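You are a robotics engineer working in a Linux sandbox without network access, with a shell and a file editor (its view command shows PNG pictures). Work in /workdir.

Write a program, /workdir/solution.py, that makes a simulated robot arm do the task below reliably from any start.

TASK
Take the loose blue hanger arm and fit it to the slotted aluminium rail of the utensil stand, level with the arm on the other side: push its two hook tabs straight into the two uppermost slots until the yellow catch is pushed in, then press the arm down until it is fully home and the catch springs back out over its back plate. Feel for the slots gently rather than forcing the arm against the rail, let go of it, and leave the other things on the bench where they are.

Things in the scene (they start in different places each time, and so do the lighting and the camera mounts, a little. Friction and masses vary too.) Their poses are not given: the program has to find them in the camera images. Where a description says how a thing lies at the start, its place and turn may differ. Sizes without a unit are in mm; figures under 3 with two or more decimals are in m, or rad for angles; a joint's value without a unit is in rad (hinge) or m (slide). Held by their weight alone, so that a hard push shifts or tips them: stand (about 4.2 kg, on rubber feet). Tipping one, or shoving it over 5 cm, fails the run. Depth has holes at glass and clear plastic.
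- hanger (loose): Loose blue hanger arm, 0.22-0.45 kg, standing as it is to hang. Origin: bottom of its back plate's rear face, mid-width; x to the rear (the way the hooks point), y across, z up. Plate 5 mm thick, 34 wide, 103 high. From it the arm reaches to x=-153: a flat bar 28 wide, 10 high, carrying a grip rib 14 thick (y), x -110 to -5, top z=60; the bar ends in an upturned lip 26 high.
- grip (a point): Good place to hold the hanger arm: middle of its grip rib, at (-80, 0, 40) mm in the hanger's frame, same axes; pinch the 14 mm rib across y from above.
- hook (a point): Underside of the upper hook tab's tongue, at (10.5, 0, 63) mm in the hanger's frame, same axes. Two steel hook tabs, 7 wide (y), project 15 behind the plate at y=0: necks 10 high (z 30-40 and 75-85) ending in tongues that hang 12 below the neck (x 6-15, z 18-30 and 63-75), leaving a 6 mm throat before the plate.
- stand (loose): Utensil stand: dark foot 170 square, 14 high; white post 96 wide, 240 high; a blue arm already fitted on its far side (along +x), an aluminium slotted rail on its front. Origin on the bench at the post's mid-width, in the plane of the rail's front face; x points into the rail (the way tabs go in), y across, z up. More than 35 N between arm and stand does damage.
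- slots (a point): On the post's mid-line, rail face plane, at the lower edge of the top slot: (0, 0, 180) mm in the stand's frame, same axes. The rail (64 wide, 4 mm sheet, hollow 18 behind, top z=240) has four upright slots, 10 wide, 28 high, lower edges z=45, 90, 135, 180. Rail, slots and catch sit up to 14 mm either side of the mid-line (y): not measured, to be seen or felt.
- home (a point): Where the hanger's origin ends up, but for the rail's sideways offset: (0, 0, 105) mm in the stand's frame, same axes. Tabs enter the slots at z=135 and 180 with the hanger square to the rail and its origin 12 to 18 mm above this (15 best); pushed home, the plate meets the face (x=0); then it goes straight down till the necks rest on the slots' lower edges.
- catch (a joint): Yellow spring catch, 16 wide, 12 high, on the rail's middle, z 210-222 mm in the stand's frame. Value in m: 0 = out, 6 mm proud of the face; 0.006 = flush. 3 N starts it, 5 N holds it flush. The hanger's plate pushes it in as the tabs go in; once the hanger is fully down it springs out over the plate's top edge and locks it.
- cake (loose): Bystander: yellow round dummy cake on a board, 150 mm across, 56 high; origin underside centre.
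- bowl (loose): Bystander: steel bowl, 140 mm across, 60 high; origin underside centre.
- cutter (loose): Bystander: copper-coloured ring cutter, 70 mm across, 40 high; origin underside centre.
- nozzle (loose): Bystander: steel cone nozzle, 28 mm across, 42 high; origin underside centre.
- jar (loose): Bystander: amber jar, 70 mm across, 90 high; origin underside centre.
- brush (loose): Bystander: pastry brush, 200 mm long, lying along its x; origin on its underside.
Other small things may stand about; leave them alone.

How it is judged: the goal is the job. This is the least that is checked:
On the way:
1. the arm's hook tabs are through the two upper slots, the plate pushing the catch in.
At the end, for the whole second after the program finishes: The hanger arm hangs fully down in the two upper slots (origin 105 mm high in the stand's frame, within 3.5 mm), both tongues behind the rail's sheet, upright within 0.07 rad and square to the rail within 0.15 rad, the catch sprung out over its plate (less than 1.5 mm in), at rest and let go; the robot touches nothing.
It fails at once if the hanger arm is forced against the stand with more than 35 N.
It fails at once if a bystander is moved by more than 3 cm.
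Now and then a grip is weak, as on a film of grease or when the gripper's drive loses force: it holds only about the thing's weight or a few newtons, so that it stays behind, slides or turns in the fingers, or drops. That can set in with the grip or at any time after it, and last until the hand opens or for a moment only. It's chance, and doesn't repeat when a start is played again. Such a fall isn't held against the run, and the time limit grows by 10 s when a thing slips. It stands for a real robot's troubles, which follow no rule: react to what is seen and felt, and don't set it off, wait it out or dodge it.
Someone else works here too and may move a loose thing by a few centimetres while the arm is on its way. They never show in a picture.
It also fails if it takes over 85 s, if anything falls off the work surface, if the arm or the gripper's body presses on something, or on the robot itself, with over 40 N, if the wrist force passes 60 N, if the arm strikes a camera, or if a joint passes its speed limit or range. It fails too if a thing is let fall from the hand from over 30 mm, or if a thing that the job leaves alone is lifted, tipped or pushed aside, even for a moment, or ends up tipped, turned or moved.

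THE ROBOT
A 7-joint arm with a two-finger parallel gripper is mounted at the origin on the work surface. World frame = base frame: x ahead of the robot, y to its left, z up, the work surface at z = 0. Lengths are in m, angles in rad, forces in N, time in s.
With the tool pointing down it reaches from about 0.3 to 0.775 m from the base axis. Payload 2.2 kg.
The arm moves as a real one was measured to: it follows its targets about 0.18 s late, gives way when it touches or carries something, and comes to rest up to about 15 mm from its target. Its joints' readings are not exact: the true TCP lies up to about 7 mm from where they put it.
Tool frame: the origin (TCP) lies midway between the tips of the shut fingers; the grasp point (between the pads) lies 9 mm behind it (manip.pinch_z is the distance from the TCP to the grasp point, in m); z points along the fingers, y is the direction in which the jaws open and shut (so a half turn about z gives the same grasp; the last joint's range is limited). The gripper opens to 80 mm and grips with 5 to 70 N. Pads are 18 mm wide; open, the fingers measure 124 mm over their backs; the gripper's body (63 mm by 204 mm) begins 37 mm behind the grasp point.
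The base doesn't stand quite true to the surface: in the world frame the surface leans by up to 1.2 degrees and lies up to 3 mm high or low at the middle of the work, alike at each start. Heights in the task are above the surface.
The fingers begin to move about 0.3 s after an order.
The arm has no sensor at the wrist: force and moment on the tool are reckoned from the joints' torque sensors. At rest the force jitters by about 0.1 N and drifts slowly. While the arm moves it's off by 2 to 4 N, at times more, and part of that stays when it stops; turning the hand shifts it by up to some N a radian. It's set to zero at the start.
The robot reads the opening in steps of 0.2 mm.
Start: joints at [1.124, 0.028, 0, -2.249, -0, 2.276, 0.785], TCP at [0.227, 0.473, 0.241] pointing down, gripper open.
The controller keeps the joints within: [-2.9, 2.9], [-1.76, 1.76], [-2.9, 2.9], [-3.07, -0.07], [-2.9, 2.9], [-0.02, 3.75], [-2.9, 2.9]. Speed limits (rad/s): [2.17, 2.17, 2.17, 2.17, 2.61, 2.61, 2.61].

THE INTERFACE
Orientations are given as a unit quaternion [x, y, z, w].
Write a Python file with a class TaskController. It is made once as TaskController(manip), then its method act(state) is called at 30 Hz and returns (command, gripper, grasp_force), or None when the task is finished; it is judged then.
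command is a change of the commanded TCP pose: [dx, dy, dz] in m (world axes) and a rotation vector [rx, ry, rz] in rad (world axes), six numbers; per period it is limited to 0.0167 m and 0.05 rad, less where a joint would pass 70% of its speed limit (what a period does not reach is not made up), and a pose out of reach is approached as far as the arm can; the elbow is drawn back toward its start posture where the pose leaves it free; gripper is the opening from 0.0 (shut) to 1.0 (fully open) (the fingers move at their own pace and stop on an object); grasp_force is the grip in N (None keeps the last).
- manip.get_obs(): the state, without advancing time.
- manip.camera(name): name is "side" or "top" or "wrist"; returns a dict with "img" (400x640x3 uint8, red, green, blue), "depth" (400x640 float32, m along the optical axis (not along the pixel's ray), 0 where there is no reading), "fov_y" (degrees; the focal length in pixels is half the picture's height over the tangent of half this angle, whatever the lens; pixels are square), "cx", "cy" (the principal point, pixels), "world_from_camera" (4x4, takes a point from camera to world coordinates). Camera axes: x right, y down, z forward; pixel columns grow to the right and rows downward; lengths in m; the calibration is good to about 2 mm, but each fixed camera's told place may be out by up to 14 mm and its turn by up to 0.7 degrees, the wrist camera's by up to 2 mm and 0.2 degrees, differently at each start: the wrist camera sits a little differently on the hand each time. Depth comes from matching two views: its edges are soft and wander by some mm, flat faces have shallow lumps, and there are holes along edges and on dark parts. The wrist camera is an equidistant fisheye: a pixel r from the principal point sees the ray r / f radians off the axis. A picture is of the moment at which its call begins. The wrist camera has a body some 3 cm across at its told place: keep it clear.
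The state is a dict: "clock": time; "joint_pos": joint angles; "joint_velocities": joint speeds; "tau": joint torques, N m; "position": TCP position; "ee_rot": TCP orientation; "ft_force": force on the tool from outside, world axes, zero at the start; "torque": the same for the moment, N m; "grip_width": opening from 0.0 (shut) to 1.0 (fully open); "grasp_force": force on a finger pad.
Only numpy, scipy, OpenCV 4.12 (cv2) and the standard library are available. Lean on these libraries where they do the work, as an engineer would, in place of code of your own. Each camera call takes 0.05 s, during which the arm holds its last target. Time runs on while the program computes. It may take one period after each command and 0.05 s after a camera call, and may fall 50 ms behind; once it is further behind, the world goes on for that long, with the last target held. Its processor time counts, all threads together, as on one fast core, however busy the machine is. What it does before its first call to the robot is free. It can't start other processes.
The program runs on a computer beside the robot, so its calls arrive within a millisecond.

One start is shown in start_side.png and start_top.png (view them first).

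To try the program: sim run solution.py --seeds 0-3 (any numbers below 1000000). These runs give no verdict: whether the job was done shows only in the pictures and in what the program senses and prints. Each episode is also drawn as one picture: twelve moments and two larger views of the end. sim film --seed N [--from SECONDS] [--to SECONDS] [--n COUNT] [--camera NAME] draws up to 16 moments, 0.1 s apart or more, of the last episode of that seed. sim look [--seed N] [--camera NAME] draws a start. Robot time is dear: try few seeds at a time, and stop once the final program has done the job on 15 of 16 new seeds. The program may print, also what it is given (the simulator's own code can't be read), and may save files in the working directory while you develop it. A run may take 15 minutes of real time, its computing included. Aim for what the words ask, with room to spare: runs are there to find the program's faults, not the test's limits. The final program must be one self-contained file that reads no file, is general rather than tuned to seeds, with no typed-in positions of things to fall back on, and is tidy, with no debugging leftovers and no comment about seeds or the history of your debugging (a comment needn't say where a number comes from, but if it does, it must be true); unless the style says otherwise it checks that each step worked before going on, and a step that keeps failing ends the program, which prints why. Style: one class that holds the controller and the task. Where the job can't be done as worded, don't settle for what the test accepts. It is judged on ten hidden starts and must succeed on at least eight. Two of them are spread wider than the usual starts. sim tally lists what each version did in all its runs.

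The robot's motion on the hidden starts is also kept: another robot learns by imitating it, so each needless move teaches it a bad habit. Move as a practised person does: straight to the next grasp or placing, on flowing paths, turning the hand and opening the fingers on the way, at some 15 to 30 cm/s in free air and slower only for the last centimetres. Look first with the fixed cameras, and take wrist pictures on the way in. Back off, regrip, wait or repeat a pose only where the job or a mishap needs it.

View /workdir/start_side.png

View /workdir/start_top.png

```bash
cd /workdir; ls -la; sim --help; sim run --help; sim look --help; sim film --help; nproc; python3 -c "import numpy,scipy,cv2;print(numpy.__version__,scipy.__version__,cv2.__version__)"; python3 -c "import matplotlib"
```

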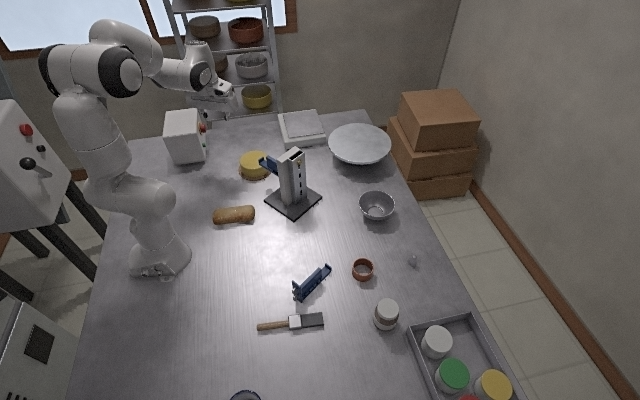

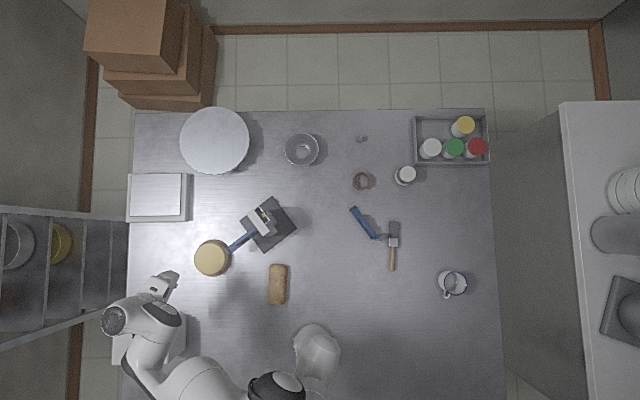

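```text
total 720
drwxr-xr-x  3 agent agent   4096 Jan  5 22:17 .
drwxr-xr-x 23 root  root    4096 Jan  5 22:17 ..
drwxr-xr-x  2 agent agent   4096 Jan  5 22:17 pics
-rw-r--r--  1 agent agent 350706 Jan  1  1970 start_side.png
-rw-r--r--  1 agent agent 369281 Jan  1  1970 start_top.png
usage: sim [-h] {run,look,film,tally} ...

positional arguments:
  {run,look,film,tally}

options:
  -h, --help            show this help message and exit
usage: sim run [-h] [--seeds SEEDS] [--film] program

positional arguments:
  program

options:
  -h, --help     show this help message and exit
  --seeds SEEDS
  --film
usage: sim look [-h] [--seed SEED] [--camera CAMERA]

options:
  -h, --help       show this help message and exit
  --seed SEED
  --camera CAMERA
usage: sim film [-h] [--seed SEED] [--from START] [--to STOP] [--n N]
                [--camera CAMERA]

options:
  -h, --help       show this help message and exit
  --seed SEED
  --from START
  --to STOP
  --n N
  --camera CAMERA
4
2.3.5 1.16.1 4.12.0
Traceback (most recent call last):
  File "<string>", line 1, in <module>
    import matplotlib
ModuleNotFoundError: No module named 'matplotlib'
```

```bash
cd /workdir; mkdir -p data; cat > grab.py <<'E'
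import numpy as np, pickle, time
class TaskController:
    def __init__(s, m):
        s.m=m
    def act(s, st):
        d={n:s.m.camera(n) for n in ("side","top","wrist")}
        d['st']=st
        import hashlib,os
        k=len(os.listdir('/workdir/data'))
        h=hashlib.md5(d['top']['world_from_camera'].tobytes()).hexdigest()[:6]
        pickle.dump(d,open(f'/workdir/data/s_{h}.pkl','wb'))
        print(h, s.m.pinch_z, [a for a in dir(s.m) if not a.startswith('_')])
        if k==0:
            print(st)
            for n in ("side","top","wrist"): print(n,{a:b for a,b in d[n].items() if a not in('img','depth')})
        return None
E
time sim run grab.py --seeds 0-7; ls data pics; sim tally
```

```text
seed 0: ran (1.45 s)
  peaks (forces smoothed over 0.04 s; joint_speed as a share of its limit): {'wrist_N': 0.04, 'joint_speed': 0.0}
  printed:
    1f70e9 0.0088 ['MotionError', 'camera', 'get_obs', 'pinch_z']
seed 1: ran (1.45 s)
  peaks (forces smoothed over 0.04 s; joint_speed as a share of its limit): {'wrist_N': 0.04, 'joint_speed': 0.0}
  printed:
    8eb2a9 0.0088 ['MotionError', 'camera', 'get_obs', 'pinch_z']
seed 2: ran (1.45 s)
  peaks (forces smoothed over 0.04 s; joint_speed as a share of its limit): {'wrist_N': 0.04, 'joint_speed': 0.0}
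  printed:
    f4656d 0.0088 ['MotionError', 'camera', 'get_obs', 'pinch_z']
seed 3: ran (1.45 s)
  peaks (forces smoothed over 0.04 s; joint_speed as a share of its limit): {'wrist_N': 0.04, 'joint_speed': 0.0}
  printed:
    177e00 0.0088 ['MotionError', 'camera', 'get_obs', 'pinch_z']
    {'clock': 0.0, 'joint_pos': array([ 1.12390327e+00,  2.66828215e-02,  9.88966576e-05, -2.24793334e+00,
            9.34968970e-06,  2.27617277e+00,  7.85403564e-01]), 'joint_velocities': array([ 2.18143856e-04,  1.54639782e-03, -2.36936450e-04, -1.19965131e-03,
            1.20256165e-04, -1.82727432e-03, -7.71750139e-05]), 'tau': array([ -0.13475408, -29.25721267,  -0.10857149,  20.50084903,
             0.47533336,   2.19852553,   0.22532962]), 'position': array([0.22700476, 0.47381069, 0.24202003]), 'ee_rot': array([ 8.46193582e-01,  5.32875047e-01,  6.55993330e-04, -4.18876768e-04]), 'ft_force': array([0., 0., 0.]), 'torque': array([-0.00154483, -0.0021476 , -0.00328405]), 'grasp_force': 0.0, 'grip_width': 1.0002484472049689}
    side {'fov_y': 61.403127778411964, 'cx': 322.51599146382443, 'cy': 206.59951477350265, 'world_from_camera': array([[ 0.96453958, -0.18677071,  0.18649423,  0.3405356 ],
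           [-0.26375848, -0.70814622,  0.65495069, -0.75656615],
           [ 0.00973958, -0.6809153 , -0.73229741,  0.9657475 ],
           [ 0.        ,  0.        ,  0.        ,  1.        ]])}
    top {'fov_y': 62.80517008642474, 'cx': 318.26254528711684, 'cy': 197.27759215564114, 'world_from_camera': array([[ 0.02363183, -0.99383026,  0.10836488,  0.40246231],
           [-0.99953131, -0.02137813,  0.02191222, -0.03244303],
           [-0.01946039, -0.10883192, -0.99386966,  1.36905371],
           [ 0.        ,  0.        ,  0.        ,  1.        ]])}
    wrist {'fov_y': 61.76328281935373, 'cx': 321.1999799559502, 'cy': 196.95581710851755, 'world_from_camera': array([[ 9.01492741e-01, -4.02006339e-01, -1.60317625e-01,
             2.60638686e-01],
           [-4.32793650e-01, -8.37963539e-01, -3.32425575e-01,
             5.45468100e-01],
           [-7.03135868e-04,  3.69063693e-01, -9.29403839e-01,
             3.33068207e-01],
           [ 0.00000000e+00,  0.00000000e+00,  0.00000000e+00,
             1.00000000e+00]])}
seed 4: ran (1.45 s)
  peaks (forces smoothed over 0.04 s; joint_speed as a share of its limit): {'wrist_N': 0.04, 'joint_speed': 0.0}
  printed:
    2d4d63 0.0088 ['MotionError', 'camera', 'get_obs', 'pinch_z']
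seed 5: ran (1.45 s)
  peaks (forces smoothed over 0.04 s; joint_speed as a share of its limit): {'wrist_N': 0.04, 'joint_speed': 0.0}
  printed:
    398ebc 0.0088 ['MotionError', 'camera', 'get_obs', 'pinch_z']
seed 6: ran (1.45 s)
  peaks (forces smoothed over 0.04 s; joint_speed as a share of its limit): {'wrist_N': 0.04, 'joint_speed': 0.0}
  printed:
    ca9474 0.0088 ['MotionError', 'camera', 'get_obs', 'pinch_z']
seed 7: ran (1.45 s)
  peaks (forces smoothed over 0.04 s; joint_speed as a share of its limit): {'wrist_N': 0.04, 'joint_speed': 0.0}
  printed:
    60e65f 0.0088 ['MotionError', 'camera', 'get_obs', 'pinch_z']
8 run
data:
s_177e00.pkl
s_1f70e9.pkl
s_2d4d63.pkl
s_398ebc.pkl
s_60e65f.pkl
s_8eb2a9.pkl
s_ca9474.pkl
s_f4656d.pkl

pics:
version 1, grab.py: 8 runs, on seeds 0-7; peak wrist force 0 N, highest fall 0 mm, largest shift of a thing to be left alone 0 mm
The program as it stands hasn't run.

real	0m7.500s
user	0m0.016s
sys	0m0.008s
```

```bash
cd /workdir; i=0; for h in 1f70e9 8eb2a9 f4656d 177e00 2d4d63 398ebc ca9474 60e65f; do mv data/s_$h.pkl data/start$i.pkl; i=$((i+1)); done
cat > mont.py <<'E'
import pickle,cv2,numpy as np
D=[pickle.load(open(f'data/start{i}.pkl','rb')) for i in range(8)]
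for n,(x0,x1,y0,y1) in (('top',(150,470,100,340)),('side',(160,480,110,350))):
    t=[cv2.resize(d[n]['img'][y0:y1,x0:x1,::-1],None,fx=1.5,fy=1.5,interpolation=cv2.INTER_CUBIC) for d in D]
    cv2.imwrite(f'm_{n}.png',np.vstack([np.hstack(t[:4]),np.hstack(t[4:])]))
d=D[0]
rows=[]
for n in('side','top','wrist'):
    z=d[n]['depth'];lo,hi={'side':(.8,1.7),'top':(1.05,1.45),'wrist':(.05,.5)}[n]
    c=cv2.applyColorMap((np.clip((z-lo)/(hi-lo),0,1)*255).astype('u1'),cv2.COLORMAP_TURBO);c[z==0]=0
    rows.append(np.hstack([d[n]['img'][...,::-1],c]))
cv2.imwrite('m_d.png',np.vstack(rows))
for d in D: print([d[n]['world_from_camera'][:3,3].round(3) for n in ('side','top','wrist')])
E
python3 mont.py
```

View /workdir/m_top.png

View /workdir/m_side.png

View /workdir/m_d.png

```text
[array([ 0.361, -0.788,  0.961]), array([ 0.399, -0.042,  1.341]), array([0.261, 0.545, 0.333])]
[array([ 0.361, -0.775,  0.976]), array([ 0.372, -0.029,  1.356]), array([0.261, 0.545, 0.333])]
[array([ 0.359, -0.766,  1.   ]), array([ 0.39 , -0.016,  1.37 ]), array([0.261, 0.545, 0.333])]
[array([ 0.341, -0.757,  0.966]), array([ 0.402, -0.032,  1.369]), array([0.261, 0.545, 0.333])]
[array([ 0.376, -0.805,  0.991]), array([ 0.375, -0.043,  1.355]), array([0.261, 0.545, 0.333])]
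[array([ 0.34 , -0.779,  0.986]), array([ 0.386, -0.02 ,  1.346]), array([0.261, 0.545, 0.333])]
[array([ 0.358, -0.78 ,  0.98 ]), array([ 0.41 , -0.044,  1.353]), array([0.261, 0.545, 0.333])]
[array([ 0.341, -0.788,  0.986]), array([ 0.367, -0.042,  1.341]), array([0.261, 0.545, 0.333])]
```

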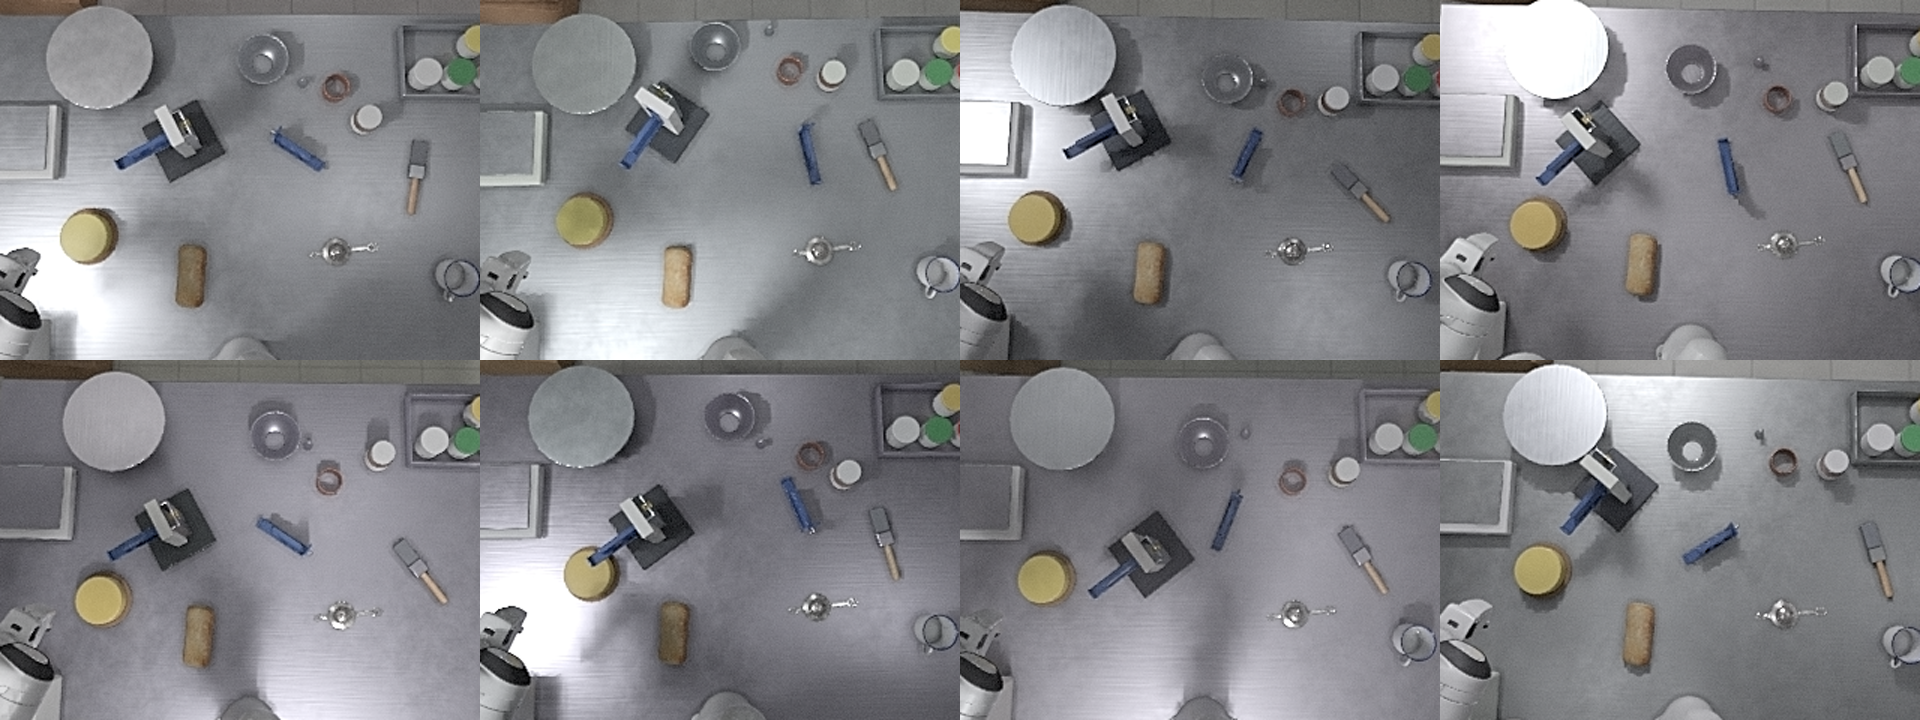

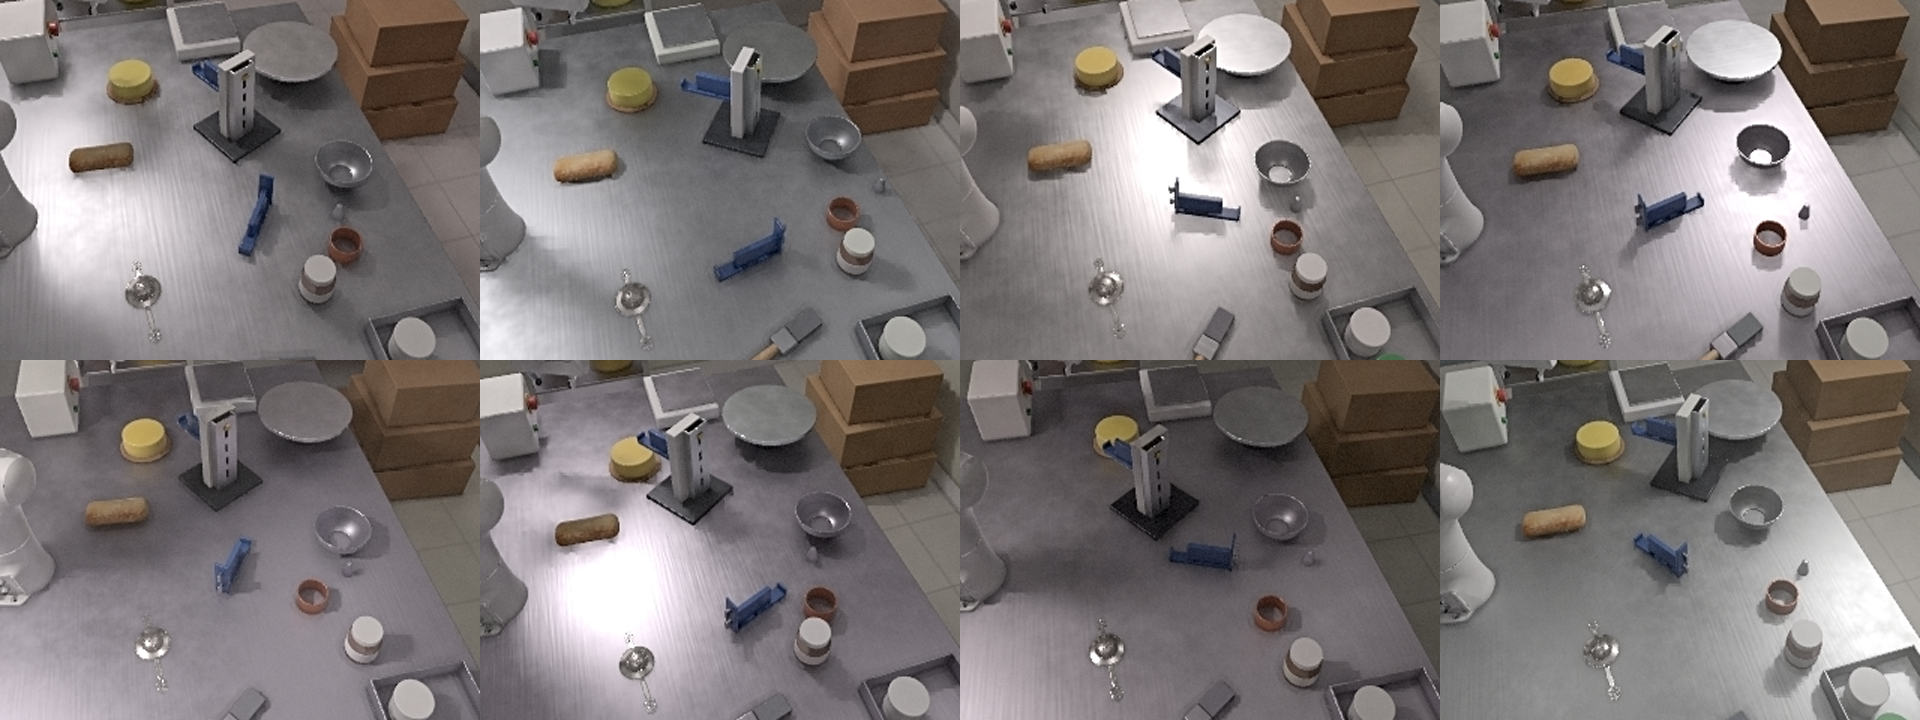

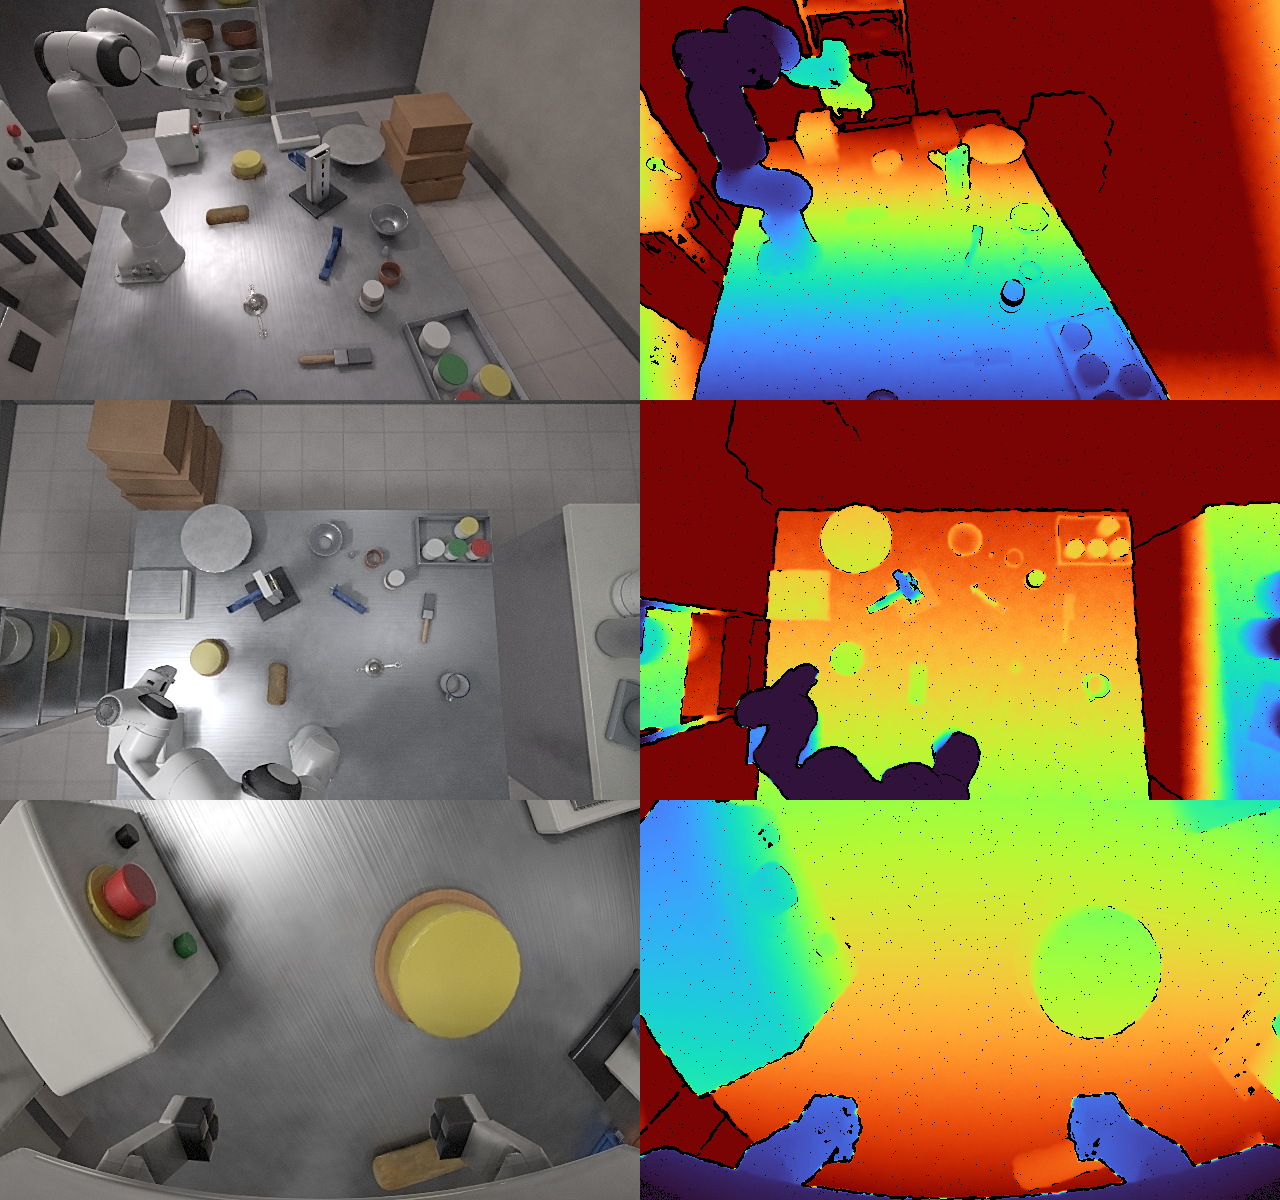

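```bash
cd /workdir; cat > lib.py <<'E'
import numpy as np, cv2, pickle
from scipy.spatial.transform import Rotation as Rot
from scipy import ndimage
def rays(c,fish):
    h,w=c['depth'].shape; f=h/2/np.tan(np.radians(c['fov_y'])/2)
    u,v=np.meshgrid((np.arange(w)-c['cx'])/f,(np.arange(h)-c['cy'])/f)
    if fish:
        r=np.hypot(u,v)+1e-9; k=np.tan(r)/r; u=u*k; v=v*k
    return np.dstack([u,v,np.ones_like(u)])
def cloud(c,fish):
    T=c['world_from_camera']; return (rays(c,fish)*c['depth'][...,None])@T[:3,:3].T+T[:3,3]
def blue(img):
    i=img.astype(np.float32); r,g,b=i[...,0],i[...,1],i[...,2]
    return (b>1.45*r+4)&(b>1.15*g)
def plane(P):
    A=np.c_[P[:,:2],np.ones(len(P))]; k=np.array([0,0,np.median(P[:,2])])
    for t in(.03,.015,.008,.005):
        m=abs(A@k-P[:,2])<t; k=np.linalg.lstsq(A[m],P[m,2],rcond=None)[0]
    return k,np.std((A@k-P[:,2])[m])
E
cat > a1.py <<'E'
from lib import *
out=[]
for i in range(8):
    d=pickle.load(open(f'data/start{i}.pkl','rb'))
    for n in('top','side'):
        c=d[n];P=cloud(c,False);ok=c['depth']>0
        ws=ok&(P[...,0]>.2)&(P[...,0]<.85)&(abs(P[...,1])<.5)
        k,s=plane(P[ws&(abs(P[...,2])<.05)][::7])
        h=P[...,2]-(P[...,:2]@k[:2]+k[2])
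        b=blue(c['img'])&ws
        L,N=ndimage.label(ndimage.binary_dilation(b))
        print(i,n,k.round(4),round(s,4))
        for j in range(1,N+1):
            m=(L==j)&b
            if m.sum()>8: print('    ',m.sum(),P[m].mean(0).round(3),np.percentile(h[m],[10,50,90]).round(3),np.median(c['img'][m],0))
        if i<4:
            im=np.zeros((450,700,3),'u1');o=np.argsort(h[ws]);Q=P[ws][o];col=cv2.applyColorMap((np.clip(h[ws][o]/.25,0,1)*255).astype('u1'),cv2.COLORMAP_TURBO)[:,0]
            for q,cc,bb in zip(Q,col,b[ws][o]):
                cv2.circle(im,(int((.4-q[1])*1000),int((.78-q[0])*1000)),2,cc.tolist(),-1)
                if bb: cv2.circle(im,(int((.4-q[1])*1000),int((.78-q[0])*1000)),0,(255,255,255),-1)
            out.append(im)
cv2.imwrite('m.png',np.vstack([np.hstack(out[i:i+2]) for i in range(0,6,2)]))
st=d['st'];T=np.eye(4);T[:3,:3]=Rot.from_quat(st['ee_rot']).as_matrix();T[:3,3]=st['position'];print(np.linalg.inv(T)@d['wrist']['world_from_camera'])
E
python3 a1.py
```

View /workdir/m.png

```text
0 top [0.0001 0.0185 0.0054] 0.0025
     258 [0.551 0.243 0.144] [0.105 0.136 0.163] [ 65.  79. 111.]
     213 [ 0.558 -0.142  0.035] [0.008 0.029 0.058] [ 73.  88. 120.]
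0 side [-0.0077  0.0223  0.0044] 0.0022
     120 [0.521 0.263 0.136] [0.111 0.126 0.155] [40.5 48.  73. ]
     374 [ 0.556 -0.138  0.035] [0.009 0.036 0.073] [38. 46. 70.]
1 top [-0.0008  0.0278 -0.0046] 0.0025
     284 [0.567 0.23  0.133] [0.103 0.132 0.162] [ 71.  87. 120.]
     170 [ 0.539 -0.202  0.017] [0.008 0.02  0.055] [56.5 68.  95. ]
1 side [-0.0041  0.0157 -0.0029] 0.0022
     350 [0.577 0.202 0.13 ] [0.106 0.131 0.16 ] [47. 60. 92.]
     544 [ 0.556 -0.238  0.024] [0.007 0.028 0.06 ] [39. 48. 72.]
2 top [0.0081 0.0195 0.003 ] 0.0025
     103 [0.582 0.26  0.157] [0.117 0.148 0.164] [29. 36. 55.]
     186 [ 0.564 -0.118  0.035] [0.009 0.025 0.055] [50. 59. 84.]
     12 [0.544 0.347 0.132] [0.11  0.118 0.124] [18.5 24.  40. ]
2 side [ 0.0125  0.0225 -0.001 ] 0.0022
     10 [0.541 0.366 0.124] [0.096 0.115 0.118] [14.  16.5 30.5]
     13 [0.573 0.284 0.124] [0.107 0.115 0.115] [11. 14. 27.]
     214 [ 0.541 -0.106  0.035] [0.013 0.033 0.052] [32. 37. 56.]
3 top [0.0003 0.0098 0.0056] 0.0025
     199 [ 0.496 -0.1    0.036] [0.006 0.029 0.057] [ 62.  75. 107.]
     185 [0.484 0.331 0.142] [0.107 0.133 0.162] [61. 72. 99.]
3 side [ 0.0062  0.0069 -0.0086] 0.0022
     207 [0.489 0.342 0.125] [0.108 0.124 0.158] [41. 49. 72.]
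     306 [ 0.493 -0.1    0.021] [0.007 0.024 0.051] [33. 41. 63.]
4 top [-0.0015  0.0185 -0.0058] 0.0025
     182 [ 0.483 -0.082  0.022] [0.008 0.027 0.056] [ 77.5  93.  126. ]
     203 [0.457 0.296 0.131] [0.107 0.127 0.163] [50. 61. 85.]
4 side [-0.0037  0.0231  0.0048] 0.0022
     19 [0.425 0.347 0.127] [0.112 0.115 0.12 ] [42. 48. 67.]
     118 [ 0.494 -0.087  0.048] [0.012 0.049 0.09 ] [ 66.   78.5 107.5]
5 top [0.0007 0.0175 0.0004] 0.0025
     228 [ 0.562 -0.195  0.03 ] [0.01  0.031 0.058] [ 60.5  74.  105. ]
     163 [0.457 0.266 0.141] [0.111 0.139 0.162] [47. 58. 86.]
5 side [0.0039 0.0241 0.0051] 0.0022
     90 [0.447 0.273 0.149] [0.116 0.135 0.156] [39.5 47.  72. ]
     12 [0.41  0.339 0.128] [0.109 0.114 0.118] [34.5 39.5 64.5]
     363 [ 0.565 -0.202  0.032] [0.008 0.022 0.057] [41. 48. 73.]
6 top [0.0039 0.0086 0.0011] 0.0025
6 side [0.0113 0.0155 0.0007] 0.0023
     68 [0.376 0.239 0.13 ] [0.114 0.118 0.134] [41.  47.  68.5]
     396 [ 0.541 -0.058  0.034] [0.007 0.025 0.055] [31. 36. 54.]
7 top [ 0.0122  0.0158 -0.0021] 0.0024
     276 [0.54  0.264 0.146] [0.11  0.14  0.163] [44.  54.  78.5]
     194 [ 0.467 -0.05   0.036] [0.008 0.034 0.058] [ 70.5  82.  113. ]
7 side [0.0027 0.0186 0.0034] 0.0022
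     152 [0.525 0.283 0.141] [0.111 0.127 0.156] [47. 55. 75.]
     289 [ 0.454 -0.038  0.035] [0.007 0.028 0.056] [44. 53. 75.]
[[-7.87541734e-04 -9.28835255e-01 -3.70492171e-01  7.93039932e-02]
 [ 9.99999447e-01 -4.73177660e-04 -9.39391525e-04 -6.39933460e-04]
 [ 6.97231348e-04 -3.70492706e-01  9.28835114e-01 -9.09314777e-02]
 [ 0.00000000e+00  0.00000000e+00  0.00000000e+00  1.00000000e+00]]
```

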